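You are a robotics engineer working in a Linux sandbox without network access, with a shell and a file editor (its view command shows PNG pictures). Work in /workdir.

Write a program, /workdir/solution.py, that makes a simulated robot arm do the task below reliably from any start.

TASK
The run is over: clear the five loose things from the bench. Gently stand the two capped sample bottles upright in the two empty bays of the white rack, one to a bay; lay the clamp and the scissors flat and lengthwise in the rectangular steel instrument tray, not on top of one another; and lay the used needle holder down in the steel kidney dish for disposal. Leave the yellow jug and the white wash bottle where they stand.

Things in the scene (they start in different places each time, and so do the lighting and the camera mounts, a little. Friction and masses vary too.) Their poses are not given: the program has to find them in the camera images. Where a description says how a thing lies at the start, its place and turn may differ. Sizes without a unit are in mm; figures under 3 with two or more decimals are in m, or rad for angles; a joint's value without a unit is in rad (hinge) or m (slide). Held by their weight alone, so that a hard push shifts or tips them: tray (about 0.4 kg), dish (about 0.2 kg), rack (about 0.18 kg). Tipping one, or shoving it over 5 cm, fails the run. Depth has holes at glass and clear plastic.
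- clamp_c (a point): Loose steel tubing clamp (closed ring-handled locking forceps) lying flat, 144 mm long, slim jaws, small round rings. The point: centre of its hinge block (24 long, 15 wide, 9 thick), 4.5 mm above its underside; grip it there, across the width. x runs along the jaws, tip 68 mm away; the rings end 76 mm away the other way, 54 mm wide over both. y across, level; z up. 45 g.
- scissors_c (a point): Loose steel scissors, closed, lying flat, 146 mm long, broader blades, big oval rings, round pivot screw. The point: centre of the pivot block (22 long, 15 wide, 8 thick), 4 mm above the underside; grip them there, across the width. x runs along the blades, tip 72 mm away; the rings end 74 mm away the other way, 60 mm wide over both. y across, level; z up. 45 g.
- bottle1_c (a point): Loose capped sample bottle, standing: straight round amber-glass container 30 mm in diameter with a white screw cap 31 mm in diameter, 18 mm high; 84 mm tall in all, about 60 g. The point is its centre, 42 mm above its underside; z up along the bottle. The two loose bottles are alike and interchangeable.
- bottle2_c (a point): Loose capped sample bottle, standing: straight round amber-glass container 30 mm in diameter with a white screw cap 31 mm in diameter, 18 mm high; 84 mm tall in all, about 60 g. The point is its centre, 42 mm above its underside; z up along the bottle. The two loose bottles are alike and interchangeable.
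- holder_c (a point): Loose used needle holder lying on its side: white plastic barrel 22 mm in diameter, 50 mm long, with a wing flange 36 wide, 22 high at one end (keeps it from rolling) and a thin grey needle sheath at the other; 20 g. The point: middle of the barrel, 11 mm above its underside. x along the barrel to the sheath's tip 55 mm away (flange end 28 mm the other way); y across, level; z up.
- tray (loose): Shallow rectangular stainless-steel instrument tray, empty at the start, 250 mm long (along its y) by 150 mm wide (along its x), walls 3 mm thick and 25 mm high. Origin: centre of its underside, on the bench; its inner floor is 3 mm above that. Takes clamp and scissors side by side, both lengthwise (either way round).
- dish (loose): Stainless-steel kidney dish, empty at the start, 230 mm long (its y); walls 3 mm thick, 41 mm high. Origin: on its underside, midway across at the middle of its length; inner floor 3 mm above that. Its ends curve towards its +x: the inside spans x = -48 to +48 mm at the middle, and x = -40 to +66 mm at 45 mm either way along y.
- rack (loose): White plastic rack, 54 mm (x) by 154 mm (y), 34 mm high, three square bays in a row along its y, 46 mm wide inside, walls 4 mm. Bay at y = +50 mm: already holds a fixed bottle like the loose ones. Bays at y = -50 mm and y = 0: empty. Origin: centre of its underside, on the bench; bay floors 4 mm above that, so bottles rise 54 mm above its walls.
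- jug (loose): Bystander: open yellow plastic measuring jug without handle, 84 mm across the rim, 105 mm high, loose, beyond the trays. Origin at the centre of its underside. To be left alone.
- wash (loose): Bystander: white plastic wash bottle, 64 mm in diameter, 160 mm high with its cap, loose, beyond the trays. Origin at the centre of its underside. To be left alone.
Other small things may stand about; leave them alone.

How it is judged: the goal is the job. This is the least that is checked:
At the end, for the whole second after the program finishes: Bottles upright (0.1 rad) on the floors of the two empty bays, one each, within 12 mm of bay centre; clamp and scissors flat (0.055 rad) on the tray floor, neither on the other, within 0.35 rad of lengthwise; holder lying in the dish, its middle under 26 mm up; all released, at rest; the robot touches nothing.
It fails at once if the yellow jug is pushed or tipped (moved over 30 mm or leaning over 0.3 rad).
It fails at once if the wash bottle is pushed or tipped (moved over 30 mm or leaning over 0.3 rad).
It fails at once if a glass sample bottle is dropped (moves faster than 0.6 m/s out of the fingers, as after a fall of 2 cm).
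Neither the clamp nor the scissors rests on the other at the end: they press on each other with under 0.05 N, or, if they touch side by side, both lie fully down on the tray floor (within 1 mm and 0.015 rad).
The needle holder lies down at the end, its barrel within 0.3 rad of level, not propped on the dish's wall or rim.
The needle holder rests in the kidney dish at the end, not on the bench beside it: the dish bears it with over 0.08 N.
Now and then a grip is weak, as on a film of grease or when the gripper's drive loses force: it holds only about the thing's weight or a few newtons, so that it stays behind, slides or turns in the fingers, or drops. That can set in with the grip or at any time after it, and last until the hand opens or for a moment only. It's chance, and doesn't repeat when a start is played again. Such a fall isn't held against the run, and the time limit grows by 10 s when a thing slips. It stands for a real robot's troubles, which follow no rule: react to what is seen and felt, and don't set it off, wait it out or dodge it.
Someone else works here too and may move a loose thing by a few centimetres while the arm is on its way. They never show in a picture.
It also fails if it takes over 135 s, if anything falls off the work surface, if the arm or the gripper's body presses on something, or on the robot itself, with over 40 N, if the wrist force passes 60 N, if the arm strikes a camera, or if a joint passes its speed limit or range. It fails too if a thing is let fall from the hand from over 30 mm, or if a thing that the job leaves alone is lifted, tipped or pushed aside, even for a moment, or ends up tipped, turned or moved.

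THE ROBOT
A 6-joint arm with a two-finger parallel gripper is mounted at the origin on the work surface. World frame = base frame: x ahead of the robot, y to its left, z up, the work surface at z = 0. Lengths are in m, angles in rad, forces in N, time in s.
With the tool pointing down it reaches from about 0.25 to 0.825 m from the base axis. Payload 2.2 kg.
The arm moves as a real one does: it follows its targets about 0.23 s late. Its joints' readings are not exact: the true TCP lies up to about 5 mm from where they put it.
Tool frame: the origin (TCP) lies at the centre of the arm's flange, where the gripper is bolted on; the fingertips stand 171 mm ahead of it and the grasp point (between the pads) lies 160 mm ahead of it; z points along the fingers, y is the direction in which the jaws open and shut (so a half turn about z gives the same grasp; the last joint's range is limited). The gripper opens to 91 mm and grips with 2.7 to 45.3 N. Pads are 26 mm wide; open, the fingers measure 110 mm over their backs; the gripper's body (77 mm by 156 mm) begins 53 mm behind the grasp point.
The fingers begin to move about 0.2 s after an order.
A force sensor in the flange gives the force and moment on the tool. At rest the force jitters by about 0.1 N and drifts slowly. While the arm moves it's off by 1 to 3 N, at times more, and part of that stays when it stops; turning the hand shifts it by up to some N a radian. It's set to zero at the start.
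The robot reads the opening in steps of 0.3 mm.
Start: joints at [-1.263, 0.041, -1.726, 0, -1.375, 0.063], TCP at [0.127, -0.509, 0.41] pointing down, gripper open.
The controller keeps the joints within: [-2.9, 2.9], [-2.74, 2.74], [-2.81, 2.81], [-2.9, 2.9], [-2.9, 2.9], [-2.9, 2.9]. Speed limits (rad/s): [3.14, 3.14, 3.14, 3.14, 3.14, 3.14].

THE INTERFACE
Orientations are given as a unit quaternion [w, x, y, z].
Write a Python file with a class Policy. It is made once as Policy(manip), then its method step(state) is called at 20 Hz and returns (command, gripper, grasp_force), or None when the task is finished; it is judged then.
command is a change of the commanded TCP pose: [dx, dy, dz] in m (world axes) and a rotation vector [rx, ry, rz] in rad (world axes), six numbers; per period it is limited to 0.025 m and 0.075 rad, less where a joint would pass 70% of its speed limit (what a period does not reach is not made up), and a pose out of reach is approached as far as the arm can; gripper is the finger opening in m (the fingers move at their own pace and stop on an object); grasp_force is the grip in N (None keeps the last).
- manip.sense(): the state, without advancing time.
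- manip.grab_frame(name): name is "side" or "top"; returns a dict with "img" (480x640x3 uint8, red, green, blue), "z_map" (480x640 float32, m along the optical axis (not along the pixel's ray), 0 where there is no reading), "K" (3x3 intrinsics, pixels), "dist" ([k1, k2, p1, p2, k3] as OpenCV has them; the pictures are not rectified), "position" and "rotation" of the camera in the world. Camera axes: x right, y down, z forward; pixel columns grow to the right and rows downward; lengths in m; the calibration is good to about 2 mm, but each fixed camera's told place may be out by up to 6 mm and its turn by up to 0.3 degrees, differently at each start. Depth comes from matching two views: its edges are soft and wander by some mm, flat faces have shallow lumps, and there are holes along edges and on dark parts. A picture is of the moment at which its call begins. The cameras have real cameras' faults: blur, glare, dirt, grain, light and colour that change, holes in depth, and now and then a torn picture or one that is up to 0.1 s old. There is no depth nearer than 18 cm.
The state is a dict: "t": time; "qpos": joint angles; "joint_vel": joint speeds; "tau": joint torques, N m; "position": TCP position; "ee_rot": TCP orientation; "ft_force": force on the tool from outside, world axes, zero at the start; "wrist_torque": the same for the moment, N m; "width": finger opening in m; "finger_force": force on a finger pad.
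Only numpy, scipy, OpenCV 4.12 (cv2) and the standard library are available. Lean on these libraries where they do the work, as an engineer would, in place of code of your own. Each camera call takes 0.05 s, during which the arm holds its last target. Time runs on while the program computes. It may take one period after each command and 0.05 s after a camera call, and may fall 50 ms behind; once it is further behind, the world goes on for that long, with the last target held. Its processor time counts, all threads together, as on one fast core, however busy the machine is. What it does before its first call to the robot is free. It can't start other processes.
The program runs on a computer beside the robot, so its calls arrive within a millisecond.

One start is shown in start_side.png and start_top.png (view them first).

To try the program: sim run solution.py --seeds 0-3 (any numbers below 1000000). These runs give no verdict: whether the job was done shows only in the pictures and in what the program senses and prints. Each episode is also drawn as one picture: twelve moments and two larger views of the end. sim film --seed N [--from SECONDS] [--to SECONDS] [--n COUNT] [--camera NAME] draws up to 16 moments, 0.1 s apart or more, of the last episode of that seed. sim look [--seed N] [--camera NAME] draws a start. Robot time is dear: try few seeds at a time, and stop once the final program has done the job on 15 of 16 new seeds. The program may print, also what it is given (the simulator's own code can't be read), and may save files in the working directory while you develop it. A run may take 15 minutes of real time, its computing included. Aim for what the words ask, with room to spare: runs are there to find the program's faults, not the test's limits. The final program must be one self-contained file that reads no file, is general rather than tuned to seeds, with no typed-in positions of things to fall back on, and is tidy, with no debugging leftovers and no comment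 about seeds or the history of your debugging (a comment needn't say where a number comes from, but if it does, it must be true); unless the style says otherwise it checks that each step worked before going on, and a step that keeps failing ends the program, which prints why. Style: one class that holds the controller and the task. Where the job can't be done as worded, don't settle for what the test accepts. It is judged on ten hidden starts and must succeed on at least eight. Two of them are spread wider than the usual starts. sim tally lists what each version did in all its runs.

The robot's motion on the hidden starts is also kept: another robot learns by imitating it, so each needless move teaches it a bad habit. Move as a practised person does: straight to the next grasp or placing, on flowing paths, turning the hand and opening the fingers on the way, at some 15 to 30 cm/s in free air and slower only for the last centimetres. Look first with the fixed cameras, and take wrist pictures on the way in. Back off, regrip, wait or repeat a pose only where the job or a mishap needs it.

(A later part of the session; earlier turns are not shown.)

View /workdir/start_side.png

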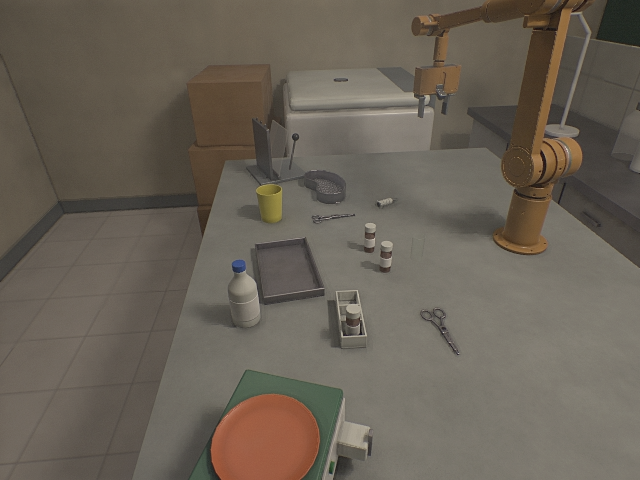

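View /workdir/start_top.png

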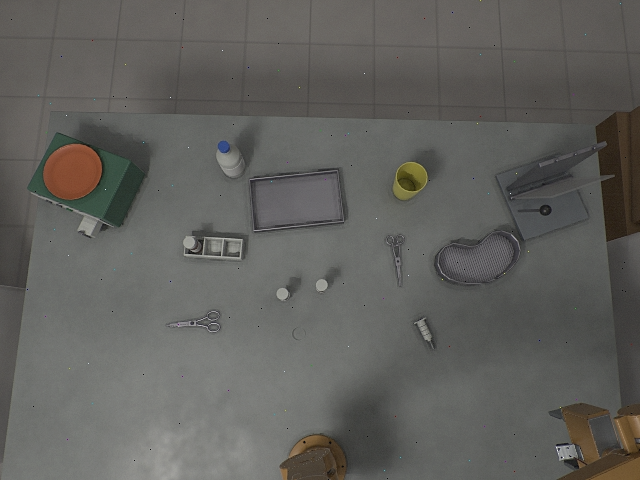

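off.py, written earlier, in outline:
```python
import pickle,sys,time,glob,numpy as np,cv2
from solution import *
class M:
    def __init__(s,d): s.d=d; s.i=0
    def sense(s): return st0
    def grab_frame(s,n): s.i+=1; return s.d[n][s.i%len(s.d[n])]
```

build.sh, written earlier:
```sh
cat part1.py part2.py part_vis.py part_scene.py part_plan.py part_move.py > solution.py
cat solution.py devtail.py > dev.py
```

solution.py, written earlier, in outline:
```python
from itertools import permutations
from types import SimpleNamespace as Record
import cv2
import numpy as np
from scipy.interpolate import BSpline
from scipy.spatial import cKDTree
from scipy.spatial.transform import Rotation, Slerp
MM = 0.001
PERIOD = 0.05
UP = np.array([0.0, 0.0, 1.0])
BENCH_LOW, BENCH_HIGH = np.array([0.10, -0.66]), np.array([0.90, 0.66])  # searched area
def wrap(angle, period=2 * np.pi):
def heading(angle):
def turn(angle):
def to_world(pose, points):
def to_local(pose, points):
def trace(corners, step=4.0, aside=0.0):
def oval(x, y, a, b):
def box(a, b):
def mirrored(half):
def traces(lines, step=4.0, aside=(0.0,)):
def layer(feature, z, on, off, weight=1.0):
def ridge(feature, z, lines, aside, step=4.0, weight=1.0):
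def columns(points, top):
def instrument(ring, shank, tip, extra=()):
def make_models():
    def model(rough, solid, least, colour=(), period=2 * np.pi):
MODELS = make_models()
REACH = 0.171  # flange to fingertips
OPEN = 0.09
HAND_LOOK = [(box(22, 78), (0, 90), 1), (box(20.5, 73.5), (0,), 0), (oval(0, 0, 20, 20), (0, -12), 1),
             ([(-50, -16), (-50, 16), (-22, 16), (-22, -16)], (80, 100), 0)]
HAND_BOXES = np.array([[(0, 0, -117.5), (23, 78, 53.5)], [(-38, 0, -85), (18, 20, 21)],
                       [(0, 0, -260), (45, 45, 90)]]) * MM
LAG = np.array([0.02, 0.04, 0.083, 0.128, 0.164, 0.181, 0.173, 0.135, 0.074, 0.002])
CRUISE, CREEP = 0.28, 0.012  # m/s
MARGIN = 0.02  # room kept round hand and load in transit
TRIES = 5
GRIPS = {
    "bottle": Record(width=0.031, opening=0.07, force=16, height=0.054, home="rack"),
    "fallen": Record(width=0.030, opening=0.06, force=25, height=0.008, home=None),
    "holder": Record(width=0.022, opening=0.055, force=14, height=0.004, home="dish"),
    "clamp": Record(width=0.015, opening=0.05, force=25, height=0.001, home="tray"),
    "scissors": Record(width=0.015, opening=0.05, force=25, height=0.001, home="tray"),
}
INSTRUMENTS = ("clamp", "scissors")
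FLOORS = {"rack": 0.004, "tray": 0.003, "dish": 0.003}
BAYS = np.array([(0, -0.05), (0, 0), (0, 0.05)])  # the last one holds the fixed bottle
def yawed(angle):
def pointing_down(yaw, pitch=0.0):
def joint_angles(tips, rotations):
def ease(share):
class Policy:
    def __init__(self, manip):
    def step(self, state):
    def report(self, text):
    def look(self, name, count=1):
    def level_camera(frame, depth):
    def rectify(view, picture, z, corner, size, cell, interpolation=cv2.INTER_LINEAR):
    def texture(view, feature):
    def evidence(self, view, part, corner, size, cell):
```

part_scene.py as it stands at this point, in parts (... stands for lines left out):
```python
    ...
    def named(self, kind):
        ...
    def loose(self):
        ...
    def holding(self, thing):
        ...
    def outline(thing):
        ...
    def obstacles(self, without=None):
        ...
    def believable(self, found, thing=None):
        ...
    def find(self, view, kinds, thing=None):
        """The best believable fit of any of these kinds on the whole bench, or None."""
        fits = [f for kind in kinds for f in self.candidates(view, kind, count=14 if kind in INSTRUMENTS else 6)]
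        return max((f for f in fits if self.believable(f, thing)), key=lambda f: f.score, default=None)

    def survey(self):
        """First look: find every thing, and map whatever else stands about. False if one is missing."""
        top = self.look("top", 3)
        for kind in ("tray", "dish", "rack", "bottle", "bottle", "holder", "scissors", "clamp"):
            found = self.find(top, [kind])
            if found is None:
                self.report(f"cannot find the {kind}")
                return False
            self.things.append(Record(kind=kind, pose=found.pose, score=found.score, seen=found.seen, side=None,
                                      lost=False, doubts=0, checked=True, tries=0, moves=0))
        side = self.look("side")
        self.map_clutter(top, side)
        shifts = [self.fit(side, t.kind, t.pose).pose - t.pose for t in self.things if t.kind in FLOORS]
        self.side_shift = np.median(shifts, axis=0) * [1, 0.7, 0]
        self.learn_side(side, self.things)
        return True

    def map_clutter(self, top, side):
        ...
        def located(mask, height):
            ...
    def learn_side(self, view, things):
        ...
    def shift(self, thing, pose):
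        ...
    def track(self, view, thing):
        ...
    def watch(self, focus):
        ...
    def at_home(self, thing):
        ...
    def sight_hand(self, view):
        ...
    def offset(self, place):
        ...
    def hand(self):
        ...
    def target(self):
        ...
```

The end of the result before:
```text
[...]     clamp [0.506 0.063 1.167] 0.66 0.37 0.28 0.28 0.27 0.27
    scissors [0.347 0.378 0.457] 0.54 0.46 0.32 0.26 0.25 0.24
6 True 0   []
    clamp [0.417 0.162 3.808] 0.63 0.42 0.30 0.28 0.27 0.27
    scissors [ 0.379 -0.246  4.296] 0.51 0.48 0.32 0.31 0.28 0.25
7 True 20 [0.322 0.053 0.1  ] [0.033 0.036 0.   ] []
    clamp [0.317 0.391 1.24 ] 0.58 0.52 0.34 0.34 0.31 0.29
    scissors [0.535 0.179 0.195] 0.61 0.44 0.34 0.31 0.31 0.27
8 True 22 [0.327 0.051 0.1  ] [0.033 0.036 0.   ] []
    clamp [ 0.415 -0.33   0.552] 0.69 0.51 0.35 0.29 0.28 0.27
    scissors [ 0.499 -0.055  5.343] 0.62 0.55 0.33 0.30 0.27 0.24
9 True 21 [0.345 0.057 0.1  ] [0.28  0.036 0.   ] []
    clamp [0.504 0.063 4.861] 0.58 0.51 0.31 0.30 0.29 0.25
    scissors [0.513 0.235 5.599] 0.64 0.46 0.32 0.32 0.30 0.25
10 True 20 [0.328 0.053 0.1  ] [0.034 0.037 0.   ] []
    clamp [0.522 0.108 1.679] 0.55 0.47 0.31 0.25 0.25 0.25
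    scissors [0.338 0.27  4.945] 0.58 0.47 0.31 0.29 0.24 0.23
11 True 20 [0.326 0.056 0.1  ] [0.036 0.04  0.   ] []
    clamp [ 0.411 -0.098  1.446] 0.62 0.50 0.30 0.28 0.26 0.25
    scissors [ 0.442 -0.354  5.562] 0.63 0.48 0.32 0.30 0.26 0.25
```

```bash
cd /workdir; python3 - <<'E'
s=open('part_scene.py').read()
old=s[s.index('        for kind in ("tray", "dish", "rack", "bottle"'):s.index('        side = self.look("side")')]
s=s.replace(old,'''        for wanted in (["tray"], ["dish"], ["rack"], ["bottle"], ["bottle"], ["holder"], INSTRUMENTS, INSTRUMENTS):
            kinds = [k for k in wanted if k == "bottle" or all(t.kind != k for t in self.things)]
            found = self.find(top, kinds)
            if found is None:
                self.report(f"cannot find the {' or '.join(kinds)}")
                return False
            self.things.append(Record(kind=found.kind, pose=found.pose, score=found.score, seen=found.seen,
                                      side=None, lost=False, doubts=0, checked=True, tries=0, moves=0))
''')
s=s.replace("count=14 if","count=10 if")
open('part_scene.py','w').write(s)
E
sed -i 's/least=0.33/least=0.37/' part1.py; sh build.sh; python3 -c "
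from off import *
p=setup(9);p.survey();c=p.clutter;print(c[(c[:,0]<.68)&(c[:,0]>.4)&(abs(c[:,1])<.48)])"; sim run dev.py --seeds 0
```

```text
[[0.596 0.058 0.1  ]]
seed 0: ran (54.92 s, 0.17 s of it while the program computed)
  peaks (forces smoothed over 0.04 s; joint_speed as a share of its limit): {'wrist_N': 34.69, 'joint_speed': 0.43}
  printed:
       0.0 s  pick bottle [ 0.366 -0.262  0.   ]
       3.3 s    w 30.0 f 16.0 tip [-0.   0.3 53.7]
       3.8 s  the bottle slipped out
       5.4 s  pick bottle [ 0.367 -0.257  0.   ]
       7.7 s    w 30.0 f 16.0 tip [-0.2 -0.5 53.5]
       8.3 s  the bottle slipped out
       9.8 s  pick bottle [ 0.365 -0.257  0.   ]
      12.2 s    w 30.0 f 16.0 tip [ 0.1  0.2 53.2]
      15.3 s  feel True z=57.7 lowest 45.2 level 0.0 off [-8.4 -3.   0. ]
      15.6 s  pick holder [0.49  0.179 3.358]
      18.9 s  feel False z=4.5 lowest 5.0 level 0.0 off [-10.3  -3.5   0. ]
      19.5 s    w 21.8 f 14.1 tip [ 1.3 -0.   2.4]
      22.3 s  feel True z=5.7 lowest -6.6 level 0.0 off [-8.9 -3.4  0. ]
      22.7 s  pick bottle [0.341 0.344 0.   ]
      26.2 s    w 29.8 f 16.0 tip [-0.   1.1 50. ]
      29.3 s  feel True z=54.4 lowest 42.0 level 0.0 off [-9. -3.  0.]
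      29.6 s  pick scissors [ 0.46  -0.034  0.541]
      31.9 s  feel True z=0.2 lowest -8.0 level 0.0 off [-8.6 -2.7  0. ]
      32.2 s  no firm grip on the scissors: 48 mm, 17 N
      32.7 s    w 49.2 f 7.0 tip None
      34.7 s  pick scissors [ 0.46  -0.034  0.541]
      37.1 s  feel True z=0.2 lowest -8.0 level 0.2 off [-8.7 -1.7  0.2]
      37.4 s  no firm grip on the scissors: 48 mm, 17 N
      37.9 s    w 49.2 f 7.3 tip None
      39.8 s  pick scissors [ 0.46  -0.034  0.541]
      42.3 s  feel True z=0.2 lowest -8.0 level 0.2 off [-8.8 -1.6  0.2]
      42.9 s    w 14.8 f 26.4 tip [ 2.4  0.  -0.1]
      45.3 s  feel True z=4.0 lowest -9.1 level 0.2 off [-8.  -1.2  0.2]
      45.7 s  pick clamp [ 0.49  -0.225  3.733]
      48.8 s  feel True z=0.6 lowest -8.0 level 0.2 off [-7.   0.3  0.2]
      49.5 s    w 14.8 f 27.0 tip [ 1.9 -0.  -0.2]
      51.4 s  feel True z=3.8 lowest -9.2 level 0.6 off [-7.8  0.3  0.6]
      53.6 s  all five things are put away
    /workdir/runs/1799217858536382903
        bottle [  1.9 -50.9] 0.35
        bottle [ 2.  -2.5] -0.04
        holder [ 3. 17.] -1.56
        clamp [31.3  1.9] 1.60
        scissors [-25.9   2.4] -1.56
seed 0 drawn, picture: /workdir/pics/film_15_0.png
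1 run
```

View /workdir/pics/film_15_0.png

```bash
cd /workdir; cat > lg.py <<'E'
import pickle,sys,glob,numpy as np
np.set_printoptions(precision=1,suppress=True,linewidth=200,floatmode='fixed')
def log(d):
    f=open(d+'/log.pkl','rb'); L=[]
    try:
        while 1: L.append(pickle.load(f))
    except EOFError: return L
def run(a): return sorted(glob.glob('/workdir/runs/*'))[int(a)]
if __name__=='__main__':
  L=log(run(sys.argv[1]))
  for a,b in zip(sys.argv[2::2],sys.argv[3::2]):
    for l in L:
        if float(a)<=l['t']<=float(b): print('%.2f'%l['t'],l['cmd']*1000,l['tip']*1000,'F',l['ft_force'],'T',l['wrist_torque']*100,'o %.0f w %.1f f %.1f'%(l['open']*1000,l['width']*1000,l['finger_force']),l['load'],'cpu %.0f'%(l['cpu']*1000))
    print()
E
python3 lg.py -1 2.4 4.2 7.4 8.5 14.4 16 31.2 32.8 42 43.4
```

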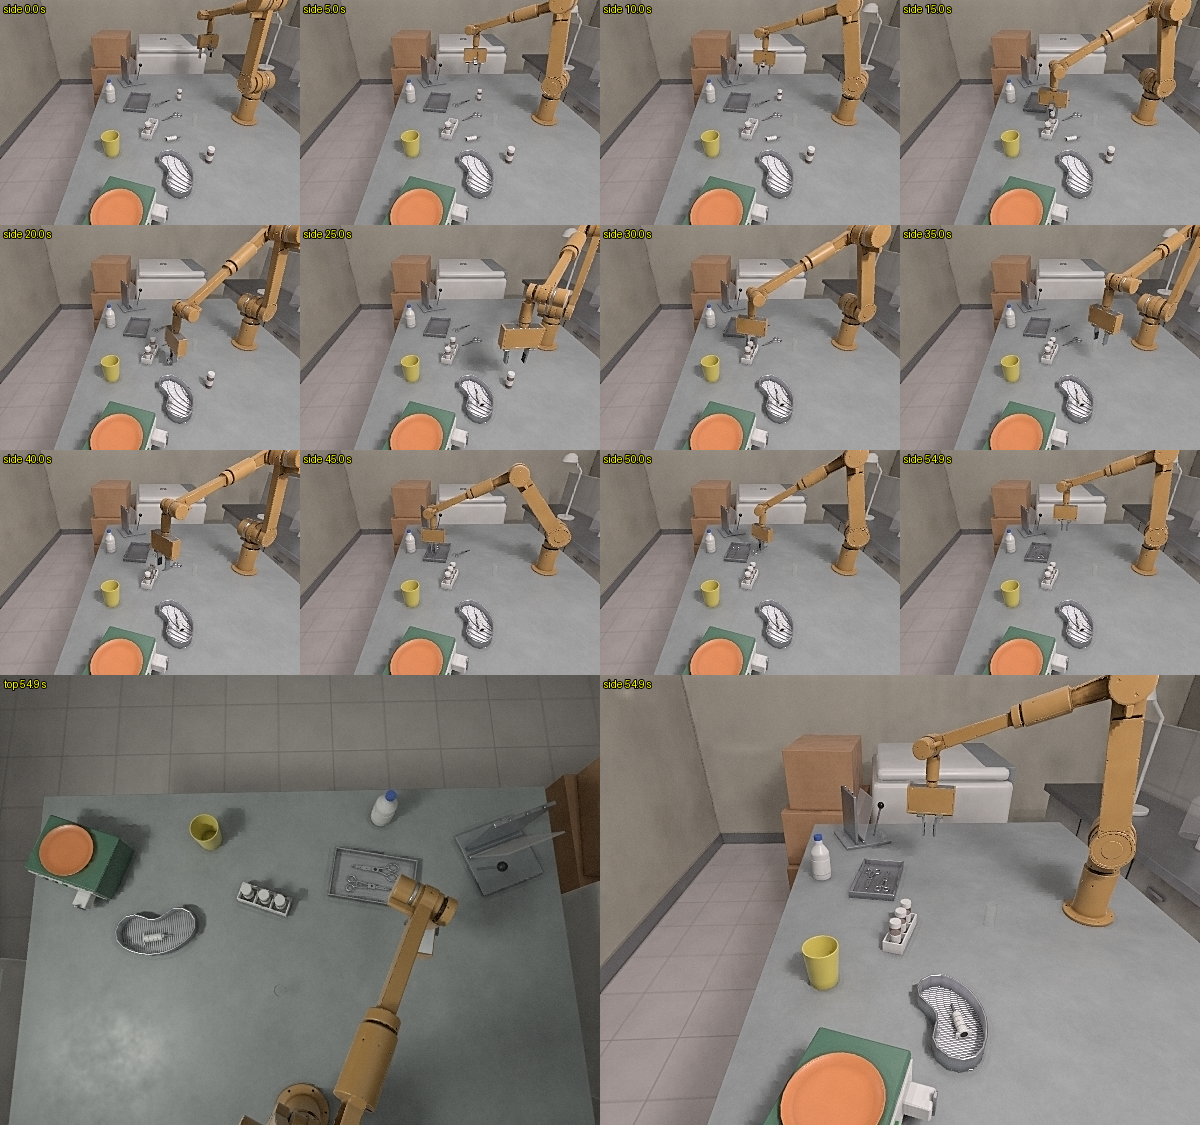

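```text
2.42 [ 359.2 -261.6   54.1] [ 361.2 -260.6   75.6] F [ 2.0 -0.3 -0.2] T [-0.6 -6.1 -0.1] o 70 w 69.9 f 0.0 None cpu 3
2.47 [ 359.1 -261.7   54.0] [ 361.1 -260.5   70.4] F [ 2.0 -0.0 -0.0] T [-1.4 -5.9  0.2] o 70 w 69.9 f 0.0 None cpu 0
2.52 [ 359.1 -261.7   54.0] [ 361.0 -260.4   65.9] F [ 1.6 -0.8 -0.3] T [-2.1 -7.2  0.4] o 70 w 69.9 f 0.0 None cpu 0
2.57 [ 359.1 -261.7   54.0] [ 360.8 -260.3   62.2] F [ 2.3 -0.7  0.2] T [-1.9 -6.9 -0.1] o 70 w 69.9 f 0.0 None cpu 0
2.62 [ 359.1 -261.7   54.0] [ 360.7 -260.2   59.5] F [ 2.0 -0.4 -0.3] T [-1.6 -6.6  0.8] o 0 w 69.9 f 0.0 None cpu 0
2.67 [ 359.1 -261.7   54.0] [ 360.6 -260.2   57.5] F [ 1.8 -0.3 -0.3] T [-1.1 -5.3  0.4] o 0 w 69.9 f 0.0 None cpu 0
2.72 [ 359.1 -261.7   54.0] [ 360.5 -260.4   56.3] F [ 1.8  0.3 -0.8] T [-2.8 -4.8 -0.9] o 0 w 69.9 f 0.0 None cpu 40
2.82 [ 359.1 -261.7   54.0] [ 360.5 -260.6   54.9] F [ 2.0 -0.6 -0.1] T [-0.9 -6.4  0.4] o 0 w 69.9 f 0.0 None cpu 0
2.87 [ 359.1 -261.7   54.0] [ 360.4 -260.8   54.6] F [ 1.4 -0.8  0.2] T [-3.6 -5.9 -0.4] o 0 w 67.6 f 0.0 None cpu 0
2.92 [ 359.1 -261.7   54.0] [ 360.2 -261.1   54.3] F [ 2.2 -0.3 -0.1] T [-2.7 -6.9 -1.0] o 0 w 63.2 f 0.0 None cpu 0
2.97 [ 359.1 -261.7   54.0] [ 360.1 -261.2   54.1] F [ 2.1 -0.1  0.6] T [-1.5 -6.5  0.4] o 0 w 58.0 f 0.0 None cpu 0
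3.02 [ 359.1 -261.7   54.0] [ 359.9 -261.4   54.0] F [ 1.8 -0.8  0.3] T [-1.3 -5.9 -0.1] o 0 w 52.6 f 0.0 None cpu 1
3.07 [ 359.1 -261.7   54.0] [ 359.8 -261.5   53.9] F [ 2.5 -0.2 -0.1] T [-0.1 -7.6  0.1] o 0 w 47.1 f 0.0 None cpu 0
3.12 [ 359.1 -261.7   54.0] [ 359.7 -261.6   53.8] F [ 2.8 -0.4 -0.4] T [-0.3 -8.7  0.6] o 0 w 41.4 f 0.0 None cpu 1
3.17 [ 359.1 -261.7   54.0] [ 359.6 -261.7   53.8] F [ 2.2 -0.3 -0.7] T [-0.5 -7.5  0.1] o 0 w 36.0 f 0.0 None cpu 0
3.22 [ 359.1 -261.7   54.0] [ 359.6 -261.7   53.7] F [ 2.9 -0.5  0.2] T [-1.4 -8.8 -0.5] o 0 w 30.6 f 4.4 None cpu 0
3.27 [ 359.1 -261.7   57.2] [ 359.6 -261.8   53.7] F [ 2.8 -0.1  0.7] T [  1.2 -11.4   0.1] o 0 w 30.0 f 16.0 bottle cpu 15
3.32 [ 359.1 -261.7   64.0] [ 359.5 -261.8   53.7] F [ 2.6 -0.5  0.5] T [  0.3 -10.2   0.0] o 0 w 30.0 f 16.0 bottle cpu 57
3.42 [ 359.3 -261.4   74.5] [ 359.5 -261.9   53.7] F [ 2.2 -0.4 -0.2] T [-1.3 -6.7  0.1] o 0 w 30.3 f 5.0 bottle cpu 2
3.47 [ 361.1 -258.7   88.3] [ 359.4 -262.0   53.7] F [ 1.7 -0.0 -0.3] T [ 0.4 -6.2 -0.9] o 0 w 30.6 f 2.0 bottle cpu 0
3.52 [ 365.9 -251.7  102.5] [ 356.5 -260.2   57.0] F [ 2.6 -0.2 -1.5] T [ -2.9 -12.0   0.3] o 0 w 30.6 f 1.8 bottle cpu 63
3.62 [ 373.6 -240.5  114.9] [ 354.8 -259.1   61.9] F [ 0.9 -0.9 -2.4] T [-1.5 -1.8 -1.5] o 0 w 30.6 f 1.8 bottle cpu 1
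3.67 [ 382.7 -227.1  124.2] [ 355.0 -258.8   68.7] F [ 0.5 -0.8 -1.4] T [-3.4  2.8  1.1] o 0 w 30.6 f 1.8 bottle cpu 0
3.72 [ 392.5 -212.9  131.2] [ 360.6 -253.5   86.3] F [ 0.8 -1.7 -1.5] T [-8.0  0.4 -0.7] o 0 w 30.6 f 1.8 bottle cpu 79
3.82 [ 395.1 -210.8  134.1] [ 365.5 -248.0   95.6] F [ 3.8 -0.8  0.0] T [-3.5 -8.6 -0.2] o 70 w 13.2 f 0.0 None cpu 19
3.87 [ 399.7 -208.6  139.8] [ 375.6 -235.1  110.7] F [ 2.4 -0.7 -0.8] T [-4.7 -2.7  0.5] o 70 w 4.7 f 0.0 None cpu 80
3.97 [ 405.0 -209.7  147.2] [ 380.4 -228.6  116.5] F [ 2.1 -0.4 -0.8] T [ 0.7 -8.6 -0.0] o 70 w 0.5 f 0.0 None cpu 0
4.02 [ 408.6 -216.1  153.9] [ 384.4 -223.3  121.2] F [1.6 1.0 0.2] T [ 2.6 -6.9 -0.2] o 70 w 0.5 f 0.0 None cpu 0
4.07 [ 410.4 -228.2  159.7] [ 391.5 -216.4  130.5] F [ 1.9 -0.7  0.8] T [ 1.6 -5.0  0.1] o 70 w 2.8 f 0.0 None cpu 86
4.17 [ 410.2 -244.7  164.3] [ 396.1 -215.8  137.1] F [ 1.7 -1.5 -0.8] T [ 2.4 -5.2 -0.4] o 70 w 12.4 f 0.0 None cpu 0

7.42 [ 359.2 -256.4   54.0] [ 359.5 -257.2   53.9] F [ 5.1 -2.8 -0.3] T [ -9.7 -17.9  -0.1] o 0 w 58.0 f 0.0 None cpu 0
7.47 [ 359.2 -256.4   54.0] [ 359.5 -257.1   53.8] F [ 5.6 -3.2 -0.2] T [-11.6 -17.4   2.1] o 0 w 52.6 f 0.0 None cpu 0
7.52 [ 359.2 -256.4   54.0] [ 359.5 -257.1   53.8] F [ 5.8 -2.9 -0.2] T [ -9.0 -19.0   1.9] o 0 w 47.1 f 0.0 None cpu 0
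7.57 [ 359.2 -256.4   54.0] [ 359.5 -257.1   53.7] F [ 5.8 -2.8  0.0] T [-10.8 -18.8   0.2] o 0 w 41.4 f 0.0 None cpu 0
7.62 [ 359.2 -256.4   54.0] [ 359.4 -257.0   53.6] F [ 5.8 -2.6  0.0] T [ -8.7 -19.6   0.7] o 0 w 36.0 f 0.0 None cpu 0
7.67 [ 359.2 -256.4   54.0] [ 359.4 -257.1   53.6] F [ 6.2 -2.8 -0.7] T [ -9.6 -16.1  -0.3] o 0 w 30.6 f 6.4 None cpu 0
7.72 [ 359.2 -256.4   57.2] [ 359.4 -257.1   53.5] F [ 6.2 -2.5  0.3] T [ -6.8 -16.2  -0.0] o 0 w 30.0 f 16.0 bottle cpu 24
7.77 [ 359.2 -256.4   64.0] [ 359.4 -257.1   53.6] F [ 6.0 -2.6  0.3] T [ -6.9 -16.1   1.1] o 0 w 30.0 f 16.0 bottle cpu 91
7.87 [ 359.4 -256.0   74.5] [ 359.4 -257.0   53.6] F [ 6.0 -2.7  0.0] T [ -7.9 -18.6   0.9] o 0 w 30.3 f 12.0 bottle cpu 0
7.92 [ 361.4 -253.0   88.1] [ 359.4 -257.0   53.5] F [ 5.8 -2.0 -0.4] T [ -7.0 -19.1   2.1] o 0 w 30.6 f 3.2 bottle cpu 0
7.97 [ 366.3 -245.4  101.8] [ 356.6 -255.1   56.9] F [ 5.8 -3.1 -0.8] T [-12.0 -23.6   0.8] o 0 w 30.6 f 2.6 bottle cpu 78
8.07 [ 374.1 -233.6  113.7] [ 355.2 -253.4   61.7] F [ 3.9 -1.8 -1.2] T [ -8.1 -11.0   1.0] o 0 w 30.6 f 2.6 bottle cpu 1
8.12 [ 383.0 -219.9  122.7] [ 356.0 -252.4   68.4] F [ 3.8 -2.9 -0.8] T [-12.5 -10.8   1.3] o 0 w 30.6 f 2.6 bottle cpu 0
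8.17 [ 392.6 -205.3  129.5] [ 362.0 -246.1   85.7] F [ 3.1 -3.7 -0.6] T [-16.3 -11.1   1.2] o 0 w 30.6 f 2.6 bottle cpu 62
8.27 [ 395.7 -202.1  132.0] [ 366.9 -240.2   94.7] F [ 5.4 -2.6 -0.2] T [-10.1 -16.3   0.6] o 70 w 13.7 f 0.0 None cpu 17
8.32 [ 401.4 -198.7  136.8] [ 377.1 -226.5  109.3] F [ 4.8 -3.8  0.3] T [-14.1 -14.8  -0.3] o 70 w 4.9 f 0.0 None cpu 69
8.42 [ 409.9 -197.7  143.9] [ 381.9 -219.6  114.9] F [ 4.7 -2.8  0.7] T [ -7.4 -17.7   0.8] o 70 w 0.5 f 0.0 None cpu 0
8.47 [ 418.5 -201.8  150.8] [ 385.9 -213.9  119.4] F [ 4.5 -3.0 -0.4] T [ -7.8 -18.8   0.2] o 70 w 0.5 f 0.0 None cpu 2

14.42 [572.2  47.2  67.8] [576.3  48.4  88.4] F [ 6.0 -2.6  0.1] T [ -9.4 -19.5   0.3] o 0 w 30.0 f 16.0 bottle cpu 75
14.52 [572.1  47.1  65.5] [575.7  48.3  83.6] F [ 5.4 -2.1 -0.1] T [-10.2 -16.9   1.1] o 0 w 30.0 f 16.0 bottle cpu 1
14.57 [572.0  47.0  64.1] [574.7  48.1  79.3] F [ 5.2 -3.4 -0.2] T [-10.0 -15.1  -0.3] o 0 w 30.0 f 16.0 bottle cpu 1
14.62 [572.0  47.0  63.0] [573.9  48.0  75.5] F [ 5.2 -3.1 -0.7] T [ -9.7 -16.3   0.6] o 0 w 30.0 f 16.0 bottle cpu 0
14.67 [571.9  46.9  62.2] [573.4  48.0  72.3] F [ 5.3 -2.4 -0.3] T [ -7.2 -17.2   1.7] o 0 w 30.0 f 16.0 bottle cpu 2
14.72 [571.9  46.9  61.6] [573.0  47.9  69.6] F [ 4.9 -3.0 -0.4] T [ -7.2 -14.8   0.3] o 0 w 30.0 f 16.0 bottle cpu 1
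14.77 [571.9  46.9  61.0] [572.7  47.8  67.3] F [ 5.6 -2.2  0.1] T [ -9.1 -16.8   0.3] o 0 w 30.0 f 16.0 bottle cpu 1
14.82 [571.9  46.9  60.4] [572.4  47.8  65.5] F [ 5.0 -2.7 -0.2] T [-11.0 -16.5   0.9] o 0 w 30.0 f 16.0 bottle cpu 0
14.87 [571.9  46.9  59.8] [572.3  47.8  64.0] F [ 4.9 -2.9 -1.0] T [-12.0 -17.5   0.7] o 0 w 30.0 f 16.0 bottle cpu 0
14.92 [571.9  46.9  59.2] [572.2  47.8  62.9] F [ 5.5 -3.4 -1.0] T [-11.0 -18.0   1.6] o 0 w 30.0 f 16.0 bottle cpu 0
14.97 [571.9  46.9  58.6] [572.2  47.8  61.9] F [ 4.9 -2.7 -0.1] T [ -9.3 -16.7   0.5] o 0 w 30.0 f 16.0 bottle cpu 1
15.02 [571.9  46.9  58.0] [572.1  47.8  61.0] F [ 4.7 -2.9 -0.8] T [ -7.5 -15.8   1.5] o 0 w 30.0 f 16.0 bottle cpu 0
15.07 [571.9  46.9  57.4] [572.1  47.8  60.3] F [ 4.8 -2.6 -0.1] T [-10.8 -15.6   0.1] o 0 w 30.0 f 16.0 bottle cpu 0
15.12 [571.9  46.9  56.8] [572.0  47.8  59.6] F [ 4.8 -2.7 -0.1] T [-10.0 -15.3   1.8] o 0 w 30.0 f 16.0 bottle cpu 0
15.17 [571.9  46.9  56.2] [572.0  47.8  58.9] F [ 4.2 -2.6 -0.2] T [-10.4 -13.4   0.5] o 0 w 30.0 f 16.0 bottle cpu 0
15.22 [571.9  46.9  55.6] [572.0  47.8  58.2] F [ 5.1 -2.9 -0.3] T [-11.8 -15.6   1.3] o 0 w 30.0 f 16.0 bottle cpu 0
15.27 [571.9  46.9  57.7] [572.0  47.8  57.7] F [ 4.4 -2.4  4.0] T [-2.1 -1.0  0.1] o 0 w 30.0 f 16.0 bottle cpu 0
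15.32 [571.9  46.9  57.7] [572.1  47.8  57.6] F [ 3.7 -2.3  8.3] T [ 6.0 14.4  1.2] o 45 w 30.0 f 16.0 None cpu 0
15.37 [571.9  46.9  57.7] [572.3  47.8  57.6] F [ 3.5 -2.3  7.8] T [-0.7 14.3  0.4] o 45 w 30.0 f 16.0 None cpu 0
15.42 [571.9  46.9  57.7] [572.3  47.8  57.6] F [ 2.9 -2.6  7.9] T [ 1.0 13.7  0.6] o 45 w 30.0 f 16.0 None cpu 0
15.47 [571.9  46.9  57.7] [572.4  47.8  57.6] F [ 3.6 -2.6  7.9] T [-1.6 15.0  0.0] o 45 w 30.0 f 16.0 None cpu 0
15.52 [571.9  46.9  57.7] [572.3  47.8  57.6] F [ 3.3 -2.9  8.0] T [ 0.4 14.9  0.6] o 45 w 30.0 f 16.0 None cpu 0
15.57 [571.9  46.9  57.7] [572.2  47.8  57.2] F [ 5.2 -3.3 -0.6] T [-12.5 -14.1   0.5] o 45 w 32.6 f 0.0 None cpu 0
15.62 [571.9  46.9  62.0] [572.1  47.8  56.9] F [ 5.9 -3.2  0.3] T [-10.5 -16.5   0.2] o 45 w 37.0 f 0.0 None cpu 38
15.67 [571.9  46.9  69.8] [572.0  47.8  56.7] F [ 5.9 -2.8 -0.4] T [ -8.8 -18.1   1.8] o 45 w 41.7 f 0.0 None cpu 19
15.77 [571.9  46.9  81.2] [572.0  47.8  56.7] F [ 5.9 -2.8  0.2] T [ -9.5 -19.0   0.3] o 45 w 44.5 f 0.0 None cpu 1
15.82 [571.9  46.9  94.8] [572.0  47.8  56.7] F [ 5.8 -2.7  0.1] T [ -8.2 -19.3   0.4] o 45 w 44.8 f 0.0 None cpu 0
15.87 [572.0  47.0 105.3] [568.3  47.2  60.4] F [ 6.0 -1.7 -1.1] T [ -8.0 -20.0   0.6] o 55 w 45.1 f 0.0 None cpu 85
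15.97 [570.8  48.8 112.4] [566.6  47.0  65.8] F [ 4.9 -2.0 -1.7] T [ -8.3 -11.3   1.7] o 55 w 45.1 f 0.0 None cpu 2

31.22 [452.7 -35.7   9.3] [460.8 -33.1  45.4] F [-11.7 -11.6  -0.1] T [-39.7  44.4  13.6] o 50 w 50.0 f 0.0 None cpu 3
31.27 [452.7 -35.7   7.4] [459.9 -34.1  38.8] F [-11.9 -10.5  -1.3] T [-39.0  41.1  13.0] o 50 w 50.0 f 0.0 None cpu 1
31.32 [452.7 -35.7   6.2] [458.9 -34.7  32.0] F [-11.7 -11.4  -0.3] T [-38.3  42.0  13.9] o 50 w 50.0 f 0.0 None cpu 0
31.37 [452.7 -35.7   6.0] [457.5 -35.0  25.2] F [-13.3 -11.4  -0.3] T [-36.7  43.2  14.2] o 50 w 50.0 f 0.0 None cpu 0
31.42 [452.7 -35.7   5.4] [455.9 -35.2  19.1] F [-12.8 -12.0  -0.6] T [-37.4  44.1  14.8] o 50 w 50.0 f 0.0 None cpu 0
31.47 [452.7 -35.7   4.8] [454.6 -35.3  14.1] F [-13.7 -10.5   0.2] T [-35.2  43.2  13.9] o 50 w 50.0 f 0.0 None cpu 0
31.52 [452.7 -35.7   4.2] [453.6 -35.4  10.4] F [-13.2 -10.9   0.8] T [-34.5  44.6  13.6] o 50 w 50.0 f 0.0 None cpu 0
31.57 [452.7 -35.7   3.6] [452.9 -35.4   7.7] F [-12.6 -11.3   0.3] T [-36.7  43.4  14.2] o 50 w 50.0 f 0.0 None cpu 0
31.62 [452.7 -35.7   3.0] [452.6 -35.4   5.8] F [-12.9 -11.7   0.4] T [-37.3  43.1  15.2] o 50 w 50.0 f 0.0 None cpu 0
31.67 [452.7 -35.7   2.4] [452.4 -35.5   4.3] F [-12.0 -11.1   0.1] T [-36.2  39.8  14.3] o 50 w 50.0 f 0.0 None cpu 0
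31.72 [452.7 -35.7   1.8] [452.2 -35.5   3.2] F [-12.4 -10.6  -0.1] T [-36.9  41.7  13.7] o 50 w 50.0 f 0.0 None cpu 0
31.77 [452.7 -35.7   1.2] [452.1 -35.5   2.2] F [-12.3 -10.4  -0.1] T [-36.8  42.2  15.1] o 50 w 50.0 f 0.0 None cpu 0
31.82 [452.7 -35.7   0.6] [452.0 -35.5   1.3] F [-11.9 -11.1   0.6] T [-35.7  42.5  13.6] o 50 w 50.0 f 0.0 None cpu 0
31.87 [452.7 -35.7   0.0] [451.9 -35.5   0.5] F [-12.2 -11.1  -0.0] T [-37.1  40.7  14.0] o 50 w 50.0 f 0.0 None cpu 0
31.92 [452.7 -35.7   1.2] [451.9 -35.5   0.2] F [-15.0 -10.4  14.8] T [  8.7 131.8  20.2] o 50 w 50.0 f 7.1 None cpu 1
31.97 [452.7 -35.7   1.2] [451.9 -35.5   0.2] F [-15.3 -11.0  19.4] T [ 17.8 140.6  20.9] o 0 w 50.0 f 9.8 None cpu 0
32.02 [452.7 -35.7   1.2] [451.9 -35.6   0.1] F [-15.7 -10.7  22.2] T [ 26.5 153.3  23.0] o 0 w 50.0 f 11.0 None cpu 0
32.07 [452.7 -35.7   1.2] [451.9 -35.5   0.1] F [-15.5 -10.7  22.0] T [ 25.7 153.9  22.4] o 0 w 50.0 f 11.0 None cpu 28
32.17 [452.7 -35.7   1.2] [451.9 -35.5   0.1] F [-15.6 -10.5  22.2] T [ 26.4 154.0  22.5] o 0 w 50.0 f 11.0 None cpu 0
32.22 [452.7 -35.7   1.2] [451.4 -34.8   0.1] F [-27.8   9.1  34.3] T [395.9 382.9  27.0] o 50 w 47.7 f 17.3 None cpu 0
32.27 [452.7 -35.7   1.2] [451.6 -34.6   0.1] F [-23.3   2.6  30.4] T [254.7 284.5  18.6] o 50 w 43.5 f 15.1 None cpu 0
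32.32 [452.7 -35.7   1.2] [451.7 -34.6   0.1] F [-20.4   2.0  27.4] T [245.0 233.5  15.4] o 50 w 38.3 f 13.8 None cpu 0
32.37 [452.7 -35.7   1.2] [451.7 -34.7   0.1] F [-20.1   1.1  26.7] T [220.2 213.3  13.3] o 50 w 32.9 f 13.3 None cpu 0
32.42 [452.7 -35.7   1.2] [451.8 -34.7   0.1] F [-19.2   0.1  25.5] T [193.4 196.7  13.0] o 50 w 27.2 f 12.8 None cpu 0
32.47 [452.7 -35.7   1.2] [452.4 -35.6   0.1] F [-15.1 -17.2  19.9] T [-124.3  113.5   27.2] o 50 w 29.8 f 9.8 None cpu 0
32.52 [452.7 -35.7   1.2] [453.5 -37.3   0.3] F [-10.3 -22.7  13.3] T [-230.6   26.3   27.0] o 50 w 34.2 f 6.8 None cpu 0
32.57 [452.7 -35.7   1.2] [454.5 -38.3   0.4] F [ -8.1 -21.4  12.4] T [-206.0  -17.8   22.7] o 50 w 39.1 f 6.1 None cpu 0
32.62 [452.7 -35.7   1.2] [454.8 -38.6   0.5] F [ -7.1 -22.0  13.1] T [-205.4  -34.3   21.3] o 50 w 44.5 f 6.6 None cpu 0
32.67 [452.7 -35.7   1.2] [455.0 -38.7   0.5] F [ -6.4 -22.2  13.6] T [-208.6  -42.7   20.2] o 50 w 47.9 f 6.9 None cpu 0
32.72 [452.7 -35.7   4.8] [455.0 -38.9   0.5] F [ -6.5 -21.9  14.1] T [-206.7  -44.8   18.2] o 50 w 49.2 f 7.0 None cpu 26
32.77 [452.7 -35.7  11.9] [455.0 -38.9   0.5] F [ -6.0 -21.9  14.1] T [-206.4  -48.2   18.8] o 50 w 49.7 f 7.0 None cpu 82

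42.02 [452.5 -34.6   1.4] [453.0 -32.9   3.7] F [-12.0 -11.0  -0.9] T [-36.6  41.8  13.3] o 50 w 50.0 f 0.0 None cpu 1
42.07 [452.5 -34.6   0.8] [452.9 -33.0   2.9] F [-11.9 -10.7  -0.3] T [-37.7  42.3  14.3] o 50 w 50.0 f 0.0 None cpu 1
42.12 [452.5 -34.6   0.2] [452.8 -33.0   2.1] F [-12.2 -11.3  -0.3] T [-36.9  40.8  13.4] o 50 w 50.0 f 0.0 None cpu 1
42.17 [452.5 -34.6  -0.4] [452.8 -33.0   1.3] F [-12.1 -11.5  -0.2] T [-38.1  41.1  14.3] o 50 w 50.0 f 0.0 None cpu 1
42.22 [452.5 -34.6  -1.0] [452.7 -33.0   0.6] F [-11.7 -10.8   0.1] T [-36.3  40.9  13.2] o 50 w 50.0 f 0.0 None cpu 0
42.27 [452.5 -34.6   1.2] [452.7 -33.1   0.2] F [-14.2 -11.0  10.2] T [-11.2 100.3  18.5] o 50 w 50.0 f 5.0 None cpu 0
42.32 [452.5 -34.6   1.2] [452.7 -33.1   0.1] F [-15.4 -11.1  17.2] T [ 14.3 137.1  20.4] o 0 w 50.0 f 8.7 None cpu 0
42.37 [452.5 -34.6   1.2] [452.7 -33.1   0.2] F [-15.6 -11.1  18.4] T [ 13.0 139.2  22.1] o 0 w 50.0 f 9.2 None cpu 0
42.42 [452.5 -34.6   1.2] [452.7 -33.1   0.1] F [-15.9 -11.3  18.0] T [ 12.8 139.5  21.7] o 0 w 50.0 f 9.1 None cpu 43
42.52 [452.5 -34.6   1.2] [452.7 -33.1   0.1] F [-15.5 -10.8  18.5] T [ 13.9 139.1  20.2] o 0 w 50.0 f 9.1 None cpu 0
42.57 [452.5 -34.6   1.2] [452.3 -32.4   0.1] F [-25.8  -1.9  29.0] T [174.1 311.6  28.0] o 0 w 47.7 f 14.7 None cpu 0
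42.62 [452.5 -34.6   1.2] [452.6 -32.2   0.1] F [-18.0  -3.8  22.7] T [122.0 179.0  15.6] o 0 w 43.3 f 11.4 None cpu 0
42.67 [452.5 -34.6   1.2] [452.7 -32.2   0.1] F [-16.4  -4.4  21.2] T [118.8 149.3  13.2] o 0 w 38.1 f 10.6 None cpu 0
42.72 [452.5 -34.6   1.2] [452.7 -32.3   0.1] F [-16.1  -4.5  20.6] T [105.9 142.0  14.3] o 0 w 32.6 f 10.5 None cpu 0
42.77 [452.5 -34.6   1.2] [452.7 -32.3   0.1] F [-15.7  -5.0  20.4] T [ 89.2 134.2  12.2] o 0 w 27.2 f 10.3 None cpu 0
42.82 [452.5 -34.6   1.2] [452.7 -32.3   0.1] F [-15.2  -5.5  19.4] T [ 73.6 123.2  14.5] o 0 w 21.8 f 10.0 None cpu 0
42.87 [452.5 -34.6   1.2] [452.7 -32.3   0.1] F [-14.8  -6.3  19.2] T [ 50.2 110.6  13.1] o 0 w 16.1 f 10.0 None cpu 0
42.92 [452.5 -34.6   4.4] [452.7 -32.3   0.1] F [-15.0  -7.0  19.2] T [ 48.9 110.4  13.7] o 0 w 14.8 f 26.4 scissors cpu 28
42.97 [452.5 -34.6  11.2] [452.7 -32.3   0.1] F [-14.9  -6.5  19.1] T [ 49.8 109.5  11.7] o 0 w 14.8 f 26.4 scissors cpu 60
43.07 [453.0 -34.9  21.6] [452.7 -32.3   0.1] F [-15.0  -6.6  19.0] T [ 52.0 109.3  13.8] o 0 w 14.8 f 26.4 scissors cpu 3
43.12 [456.5 -37.9  32.6] [452.7 -32.3   0.1] F [-13.9  -7.0  12.3] T [48.8 84.8 11.9] o 0 w 14.8 f 25.7 scissors cpu 2
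43.17 [464.3 -44.7  42.5] [450.7 -32.7   3.2] F [-11.2 -10.9  -1.5] T [-37.6  36.4  14.0] o 0 w 14.8 f 25.0 scissors cpu 82
43.27 [476.3 -55.0  50.6] [448.5 -33.4   7.1] F [-12.8 -11.3  -1.3] T [-34.4  47.7  14.0] o 0 w 14.8 f 25.0 scissors cpu 0
43.32 [489.8 -66.7  56.2] [448.4 -34.4  12.3] F [-13.7 -11.7  -0.8] T [-33.5  51.2  14.0] o 0 w 14.8 f 25.0 scissors cpu 1
43.37 [503.7 -78.7  60.0] [457.6 -40.5  27.0] F [-13.5  -9.9  -1.8] T [-32.0  51.6  13.8] o 0 w 14.8 f 25.0 scissors cpu 92
```

```bash
cd /workdir; python3 lg.py -1 24.2 26.3 18.3 19.2 | cut -c1-130
```

```text
24.22 [359.9 353.6 281.9] [414.5 384.2 305.8] F [ -5.0 -19.3   1.4] T [-67.6  22.0  18.5] o 70 w 69.9 f 0.0 None cpu 0
24.27 [352.3 349.9 265.2] [404.7 379.4 307.5] F [ -4.5 -19.7   0.7] T [-65.5  18.8  19.4] o 70 w 69.9 f 0.0 None cpu 2
24.32 [346.7 347.1 247.7] [384.8 369.1 302.0] F [ -6.2 -19.7   1.9] T [-65.1  20.8  19.6] o 70 w 69.9 f 0.0 None cpu 101
24.42 [342.5 345.0 229.6] [375.9 364.8 294.7] F [ -6.1 -20.1   0.9] T [-67.0  24.8  19.5] o 70 w 69.9 f 0.0 None cpu 1
24.47 [339.4 343.5 211.3] [368.4 361.0 286.5] F [ -7.1 -20.5   1.1] T [-66.5  24.0  18.9] o 70 w 69.9 f 0.0 None cpu 1
24.52 [337.0 342.3 192.8] [357.1 355.8 265.4] F [ -6.6 -21.6   1.5] T [-67.1  21.9  19.1] o 70 w 69.9 f 0.0 None cpu 96
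24.62 [335.3 341.5 174.2] [352.4 353.4 252.4] F [ -5.1 -19.3   0.1] T [-68.0  22.7  19.4] o 70 w 69.9 f 0.0 None cpu 1
24.67 [334.1 340.9 155.6] [348.4 351.3 239.9] F [ -7.6 -18.9  -0.1] T [-68.2  24.2  19.3] o 70 w 69.9 f 0.0 None cpu 0
24.72 [333.4 340.5 137.0] [343.3 349.1 214.6] F [ -8.3 -20.6  -0.0] T [-67.5  24.8  19.8] o 70 w 69.9 f 0.0 None cpu 70
24.82 [333.0 340.3 119.8] [341.3 348.2 201.4] F [ -6.9 -20.1  -1.7] T [-65.9  21.0  19.4] o 70 w 69.9 f 0.0 None cpu 1
24.87 [332.9 340.2 105.2] [339.6 347.3 188.8] F [ -6.8 -19.4  -0.5] T [-65.6  25.6  18.5] o 70 w 69.9 f 0.0 None cpu 1
24.92 [332.9 340.2  92.9] [338.0 346.9 162.3] F [ -5.7 -19.7  -0.3] T [-67.7  22.9  19.1] o 70 w 69.9 f 0.0 None cpu 57
25.02 [333.0 340.2  82.4] [337.2 346.5 148.4] F [ -6.5 -20.7  -1.1] T [-66.4  21.6  18.7] o 70 w 69.9 f 0.0 None cpu 0
25.07 [333.0 340.2  73.8] [336.4 345.8 136.1] F [ -5.1 -19.4  -1.1] T [-65.8  21.7  20.2] o 70 w 69.9 f 0.0 None cpu 0
25.12 [333.0 340.1  66.9] [336.1 345.7 114.5] F [ -6.4 -20.2  -0.9] T [-66.3  22.1  19.0] o 70 w 69.9 f 0.0 None cpu 31
25.22 [333.0 340.1  61.6] [335.9 345.6 104.7] F [ -5.1 -20.7   0.7] T [-65.0  22.0  19.8] o 70 w 69.9 f 0.0 None cpu 2
25.27 [333.0 340.1  57.7] [335.7 345.3  96.3] F [ -5.8 -21.2  -0.6] T [-66.7  20.9  18.4] o 70 w 69.9 f 0.0 None cpu 1
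25.32 [333.1 340.1  55.7] [335.7 345.3  89.1] F [ -6.5 -20.1   0.1] T [-65.2  22.3  18.8] o 70 w 69.9 f 0.0 None cpu 0
25.37 [333.1 340.1  54.5] [335.8 345.4  82.3] F [ -6.1 -20.0   1.1] T [-66.1  20.1  19.7] o 70 w 69.9 f 0.0 None cpu 0
25.42 [333.1 340.1  54.0] [335.5 345.0  75.5] F [ -6.0 -18.5  -0.2] T [-62.8  20.4  19.2] o 70 w 69.9 f 0.0 None cpu 0
25.47 [333.1 340.1  54.0] [334.7 344.2  69.0] F [ -5.7 -19.3  -0.3] T [-66.0  23.0  19.4] o 70 w 69.9 f 0.0 None cpu 1
25.52 [333.1 340.1  54.0] [334.0 343.3  63.5] F [ -5.8 -20.4  -1.2] T [-65.9  22.5  20.3] o 70 w 69.9 f 0.0 None cpu 0
25.57 [333.1 340.1  54.0] [333.3 342.5  59.3] F [ -5.4 -20.4  -1.4] T [-67.7  21.1  21.3] o 0 w 69.9 f 0.0 None cpu 0
25.62 [333.1 340.1  54.0] [332.9 342.0  56.3] F [ -5.6 -20.0  -0.3] T [-64.8  21.4  19.5] o 0 w 69.9 f 0.0 None cpu 0
25.67 [333.1 340.1  54.0] [332.6 341.6  54.2] F [ -6.3 -19.7   0.2] T [-64.5  21.6  19.8] o 0 w 69.9 f 0.0 None cpu 35
25.77 [333.1 340.1  54.0] [332.3 341.3  52.0] F [ -6.1 -19.5   1.1] T [-65.2  22.5  19.9] o 0 w 69.9 f 0.0 None cpu 0
25.82 [333.1 340.1  54.0] [332.2 341.2  51.4] F [ -6.6 -19.7   0.4] T [-65.7  21.7  18.3] o 0 w 67.6 f 0.0 None cpu 0
25.87 [333.1 340.1  54.0] [332.2 341.1  51.0] F [ -6.4 -19.5   0.3] T [-64.6  22.6  19.4] o 0 w 63.2 f 0.0 None cpu 0
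25.92 [333.1 340.1  54.0] [332.1 341.1  50.7] F [ -6.1 -19.4   0.1] T [-64.3  21.0  19.2] o 0 w 58.0 f 0.0 None cpu 0
25.97 [333.1 340.1  54.0] [332.0 341.0  50.4] F [ -6.3 -19.8   0.9] T [-66.8  21.7  20.2] o 0 w 52.6 f 0.0 None cpu 0
26.02 [333.1 340.1  54.0] [332.0 341.0  50.3] F [ -6.1 -19.6   0.8] T [-65.2  23.1  20.0] o 0 w 47.1 f 0.0 None cpu 0
26.07 [333.1 340.1  54.0] [332.0 340.9  50.1] F [ -6.0 -19.7   1.2] T [-64.1  20.8  19.9] o 0 w 41.4 f 0.0 None cpu 0
26.12 [333.1 340.1  54.0] [331.9 340.9  50.0] F [ -6.0 -19.8   0.8] T [-65.8  22.5  19.8] o 0 w 36.0 f 0.0 None cpu 0
26.17 [333.1 340.1  54.0] [332.0 340.9  50.0] F [ -5.9 -19.5   0.9] T [-63.5  25.5  20.5] o 0 w 30.6 f 0.9 None cpu 0
26.22 [333.1 340.1  56.8] [331.9 340.9  50.0] F [ -6.3 -19.7   0.9] T [-65.8  22.5  20.4] o 0 w 29.8 f 16.0 bottle cpu 26
26.27 [332.8 340.3  63.4] [331.9 340.9  50.0] F [ -6.1 -20.0   1.1] T [-65.9  21.8  19.2] o 0 w 29.8 f 16.0 bottle cpu 74

18.37 [479.3 175.5  14.0] [487.7 172.7  55.3] F [-12.1  -7.9   1.6] T [-23.6  43.0  11.0] o 55 w 54.9 f 0.0 None cpu 1
18.42 [479.2 175.5   9.9] [486.4 173.8  47.5] F [-13.4  -7.2   0.9] T [-24.3  42.7  11.0] o 55 w 54.9 f 0.0 None cpu 0
18.47 [479.2 175.4   7.8] [485.0 174.5  39.8] F [-11.9  -7.4  -1.0] T [-23.8  41.7  10.3] o 55 w 54.9 f 0.0 None cpu 2
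18.52 [479.2 175.4   6.4] [483.6 174.8  32.2] F [-13.0  -7.9  -0.4] T [-25.4  41.8  10.3] o 55 w 54.9 f 0.0 None cpu 0
18.57 [479.2 175.3   6.0] [482.3 174.8  25.2] F [-12.6  -7.0   0.4] T [-24.7  40.4   9.8] o 55 w 54.9 f 0.0 None cpu 0
18.62 [479.2 175.3   5.4] [481.2 174.9  19.2] F [-13.3  -6.7  -0.5] T [-25.0  45.2  10.0] o 55 w 54.9 f 0.0 None cpu 0
18.67 [479.2 175.3   4.8] [480.4 174.9  14.6] F [-12.6  -8.0  -1.3] T [-24.5  42.7  12.3] o 55 w 54.9 f 0.0 None cpu 0
18.72 [479.2 175.3   4.2] [479.8 174.9  11.1] F [-12.7  -7.9  -0.3] T [-27.1  45.0  11.9] o 55 w 54.9 f 0.0 None cpu 0
18.77 [479.2 175.3   3.6] [479.5 175.0   8.6] F [-12.4  -7.8  -0.1] T [-25.1  40.6  11.1] o 55 w 54.9 f 0.0 None cpu 0
18.82 [479.2 175.3   3.0] [479.4 175.1   6.9] F [-12.5  -6.8  -0.1] T [-25.5  42.1  10.0] o 55 w 54.9 f 0.0 None cpu 0
18.87 [479.2 175.3   2.4] [479.3 175.2   5.5] F [-12.0  -7.9  -0.1] T [-28.1  41.5  11.6] o 55 w 54.9 f 0.0 None cpu 1
18.92 [479.2 175.3   4.5] [479.3 175.2   4.5] F [-11.6  -8.1  -0.0] T [-26.5  40.6  10.9] o 55 w 54.9 f 0.0 None cpu 0
18.97 [479.2 175.3   4.5] [479.3 175.3   3.6] F [-12.1  -8.0  -0.2] T [-26.5  39.5  10.9] o 0 w 54.9 f 0.0 None cpu 0
19.02 [479.2 175.3   4.5] [479.1 175.3   2.8] F [-12.1  -8.7  -0.4] T [-25.6  40.4  11.5] o 0 w 54.9 f 0.0 None cpu 0
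19.07 [479.2 175.3   4.5] [479.0 175.2   2.5] F [-12.1  -8.4  -0.3] T [-28.2  39.2  10.1] o 0 w 54.9 f 0.0 None cpu 40
19.17 [479.2 175.3   4.5] [478.9 175.4   2.4] F [-11.7  -7.9  -0.0] T [-26.4  39.6  10.7] o 0 w 54.9 f 0.0 None cpu 1
```

```bash
cd /workdir; cat > lag2.py <<'E'
from lg import *
from solution import *
np.set_printoptions(precision=3,suppress=True,linewidth=200)
L=pickle.load(open('data/id0_log.pkl','rb'))
k=np.round(np.array([l['t'] for l in L])/.05).astype(int)
ks=np.r_[k[1:]-1,k[-1]]   # period in which each command was sent
R=Rotation.from_quat([l['cR'] for l in L]); C=joint_angles(np.array([l['cp'] for l in L])+REACH*R.apply(UP),R); Q=np.array([l['qpos'] for l in L])
U=C[np.maximum(np.searchsorted(ks,np.arange(k[-1]+1),side='right')-1,0)]
m=k<400; V=np.array([l['joint_vel'] for l in L])
for j in (0,1,2,4,5):
    best=min(((np.std((np.interp(k-d,np.arange(len(U)),U[:,j])-Q[:,j])[m])),d) for d in np.arange(2,10,.05)); print(j,best)
L=log(run(-1)); T=np.array([l['t'] for l in L]); ts=np.r_[T[1:]-.05,T[-1]]
Cc=np.array([l['cmd'] for l in L]); P=np.array([l['tip'] for l in L]); Tn=np.where(np.r_[np.diff(T),.05]>.07,T+.05,T)
g=np.arange(0,T[-1],.01); Uc=Cc[np.maximum(np.searchsorted(ts,g+1e-4,side='right')-1,0)]
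from scipy.ndimage import gaussian_filter1d as gf
for sg in (.06,.08,.1,.12):
  F=gf(Uc,sg/.01,axis=0); dF=np.gradient(F,.01,axis=0)
  out=[]
  for d in np.arange(.18,.34,.01):
    I=lambda A:np.stack([np.interp(Tn-d,g,a) for a in A.T],1)
    out.append((np.std(P-I(F)),d))
  e,d=min(out); E=P-I(F)*0-np.stack([np.interp(Tn-d,g,a) for a in F.T],1); v=np.stack([np.interp(Tn-d,g,a) for a in dF.T],1)
  r=P[:,:2]/np.linalg.norm(P[:,:2],axis=1)[:,None]; t=r[:,::-1]*[-1,1]
  cv=lambda A:np.c_[(A[:,:2]*r).sum(1),(A[:,:2]*t).sum(1),A[:,2]]
  X=cv(v); X=np.c_[X,np.tanh(X/.02)*.001]; c=np.linalg.lstsq(X,cv(E),rcond=None)[0]; print(sg,d,e,np.std(cv(E)-X@c,axis=0)*1000); print(c.T)
E
python3 lag2.py
```

```text
0 (np.float64(0.002445807945847612), np.float64(5.349999999999988))
1 (np.float64(0.00416972899923183), np.float64(5.649999999999987))
2 (np.float64(0.0045218191261878005), np.float64(5.649999999999987))
4 (np.float64(0.0035072049236988213), np.float64(5.499999999999988))
5 (np.float64(0.005191002253420201), np.float64(5.399999999999988))
0.06 0.26000000000000006 0.0027819480729750464 [2.246 1.944 2.595]
[[ 0.019 -0.002 -0.019 -3.729 -0.110  1.242]
 [ 0.002  0.018  0.004 -0.064 -2.017 -0.614]
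 [ 0.013  0.001 -0.008 -3.267 -0.232  0.544]]
0.08 0.26000000000000006 0.0026313920587790755 [2.072 1.664 2.436]
[[ 0.019 -0.001 -0.018 -3.728 -0.172  1.128]
 [ 0.002  0.017  0.004  0.028 -2.059 -0.568]
 [ 0.011  0.001 -0.010 -3.188 -0.202  0.660]]
0.1 0.26000000000000006 0.002524727574407878 [1.935 1.415 2.369]
[[ 0.018 -0.001 -0.017 -3.673 -0.249  0.919]
 [ 0.002  0.017  0.003  0.132 -2.041 -0.505]
 [ 0.010  0.001 -0.010 -3.045 -0.193  0.722]]
0.12 0.26000000000000006 0.0024993800586703718 [1.855 1.279 2.439]
[[ 0.018 -0.001 -0.015 -3.598 -0.319  0.662]
 [ 0.001  0.017  0.003  0.244 -2.015 -0.443]
 [ 0.008  0.001 -0.011 -2.861 -0.195  0.773]]
```

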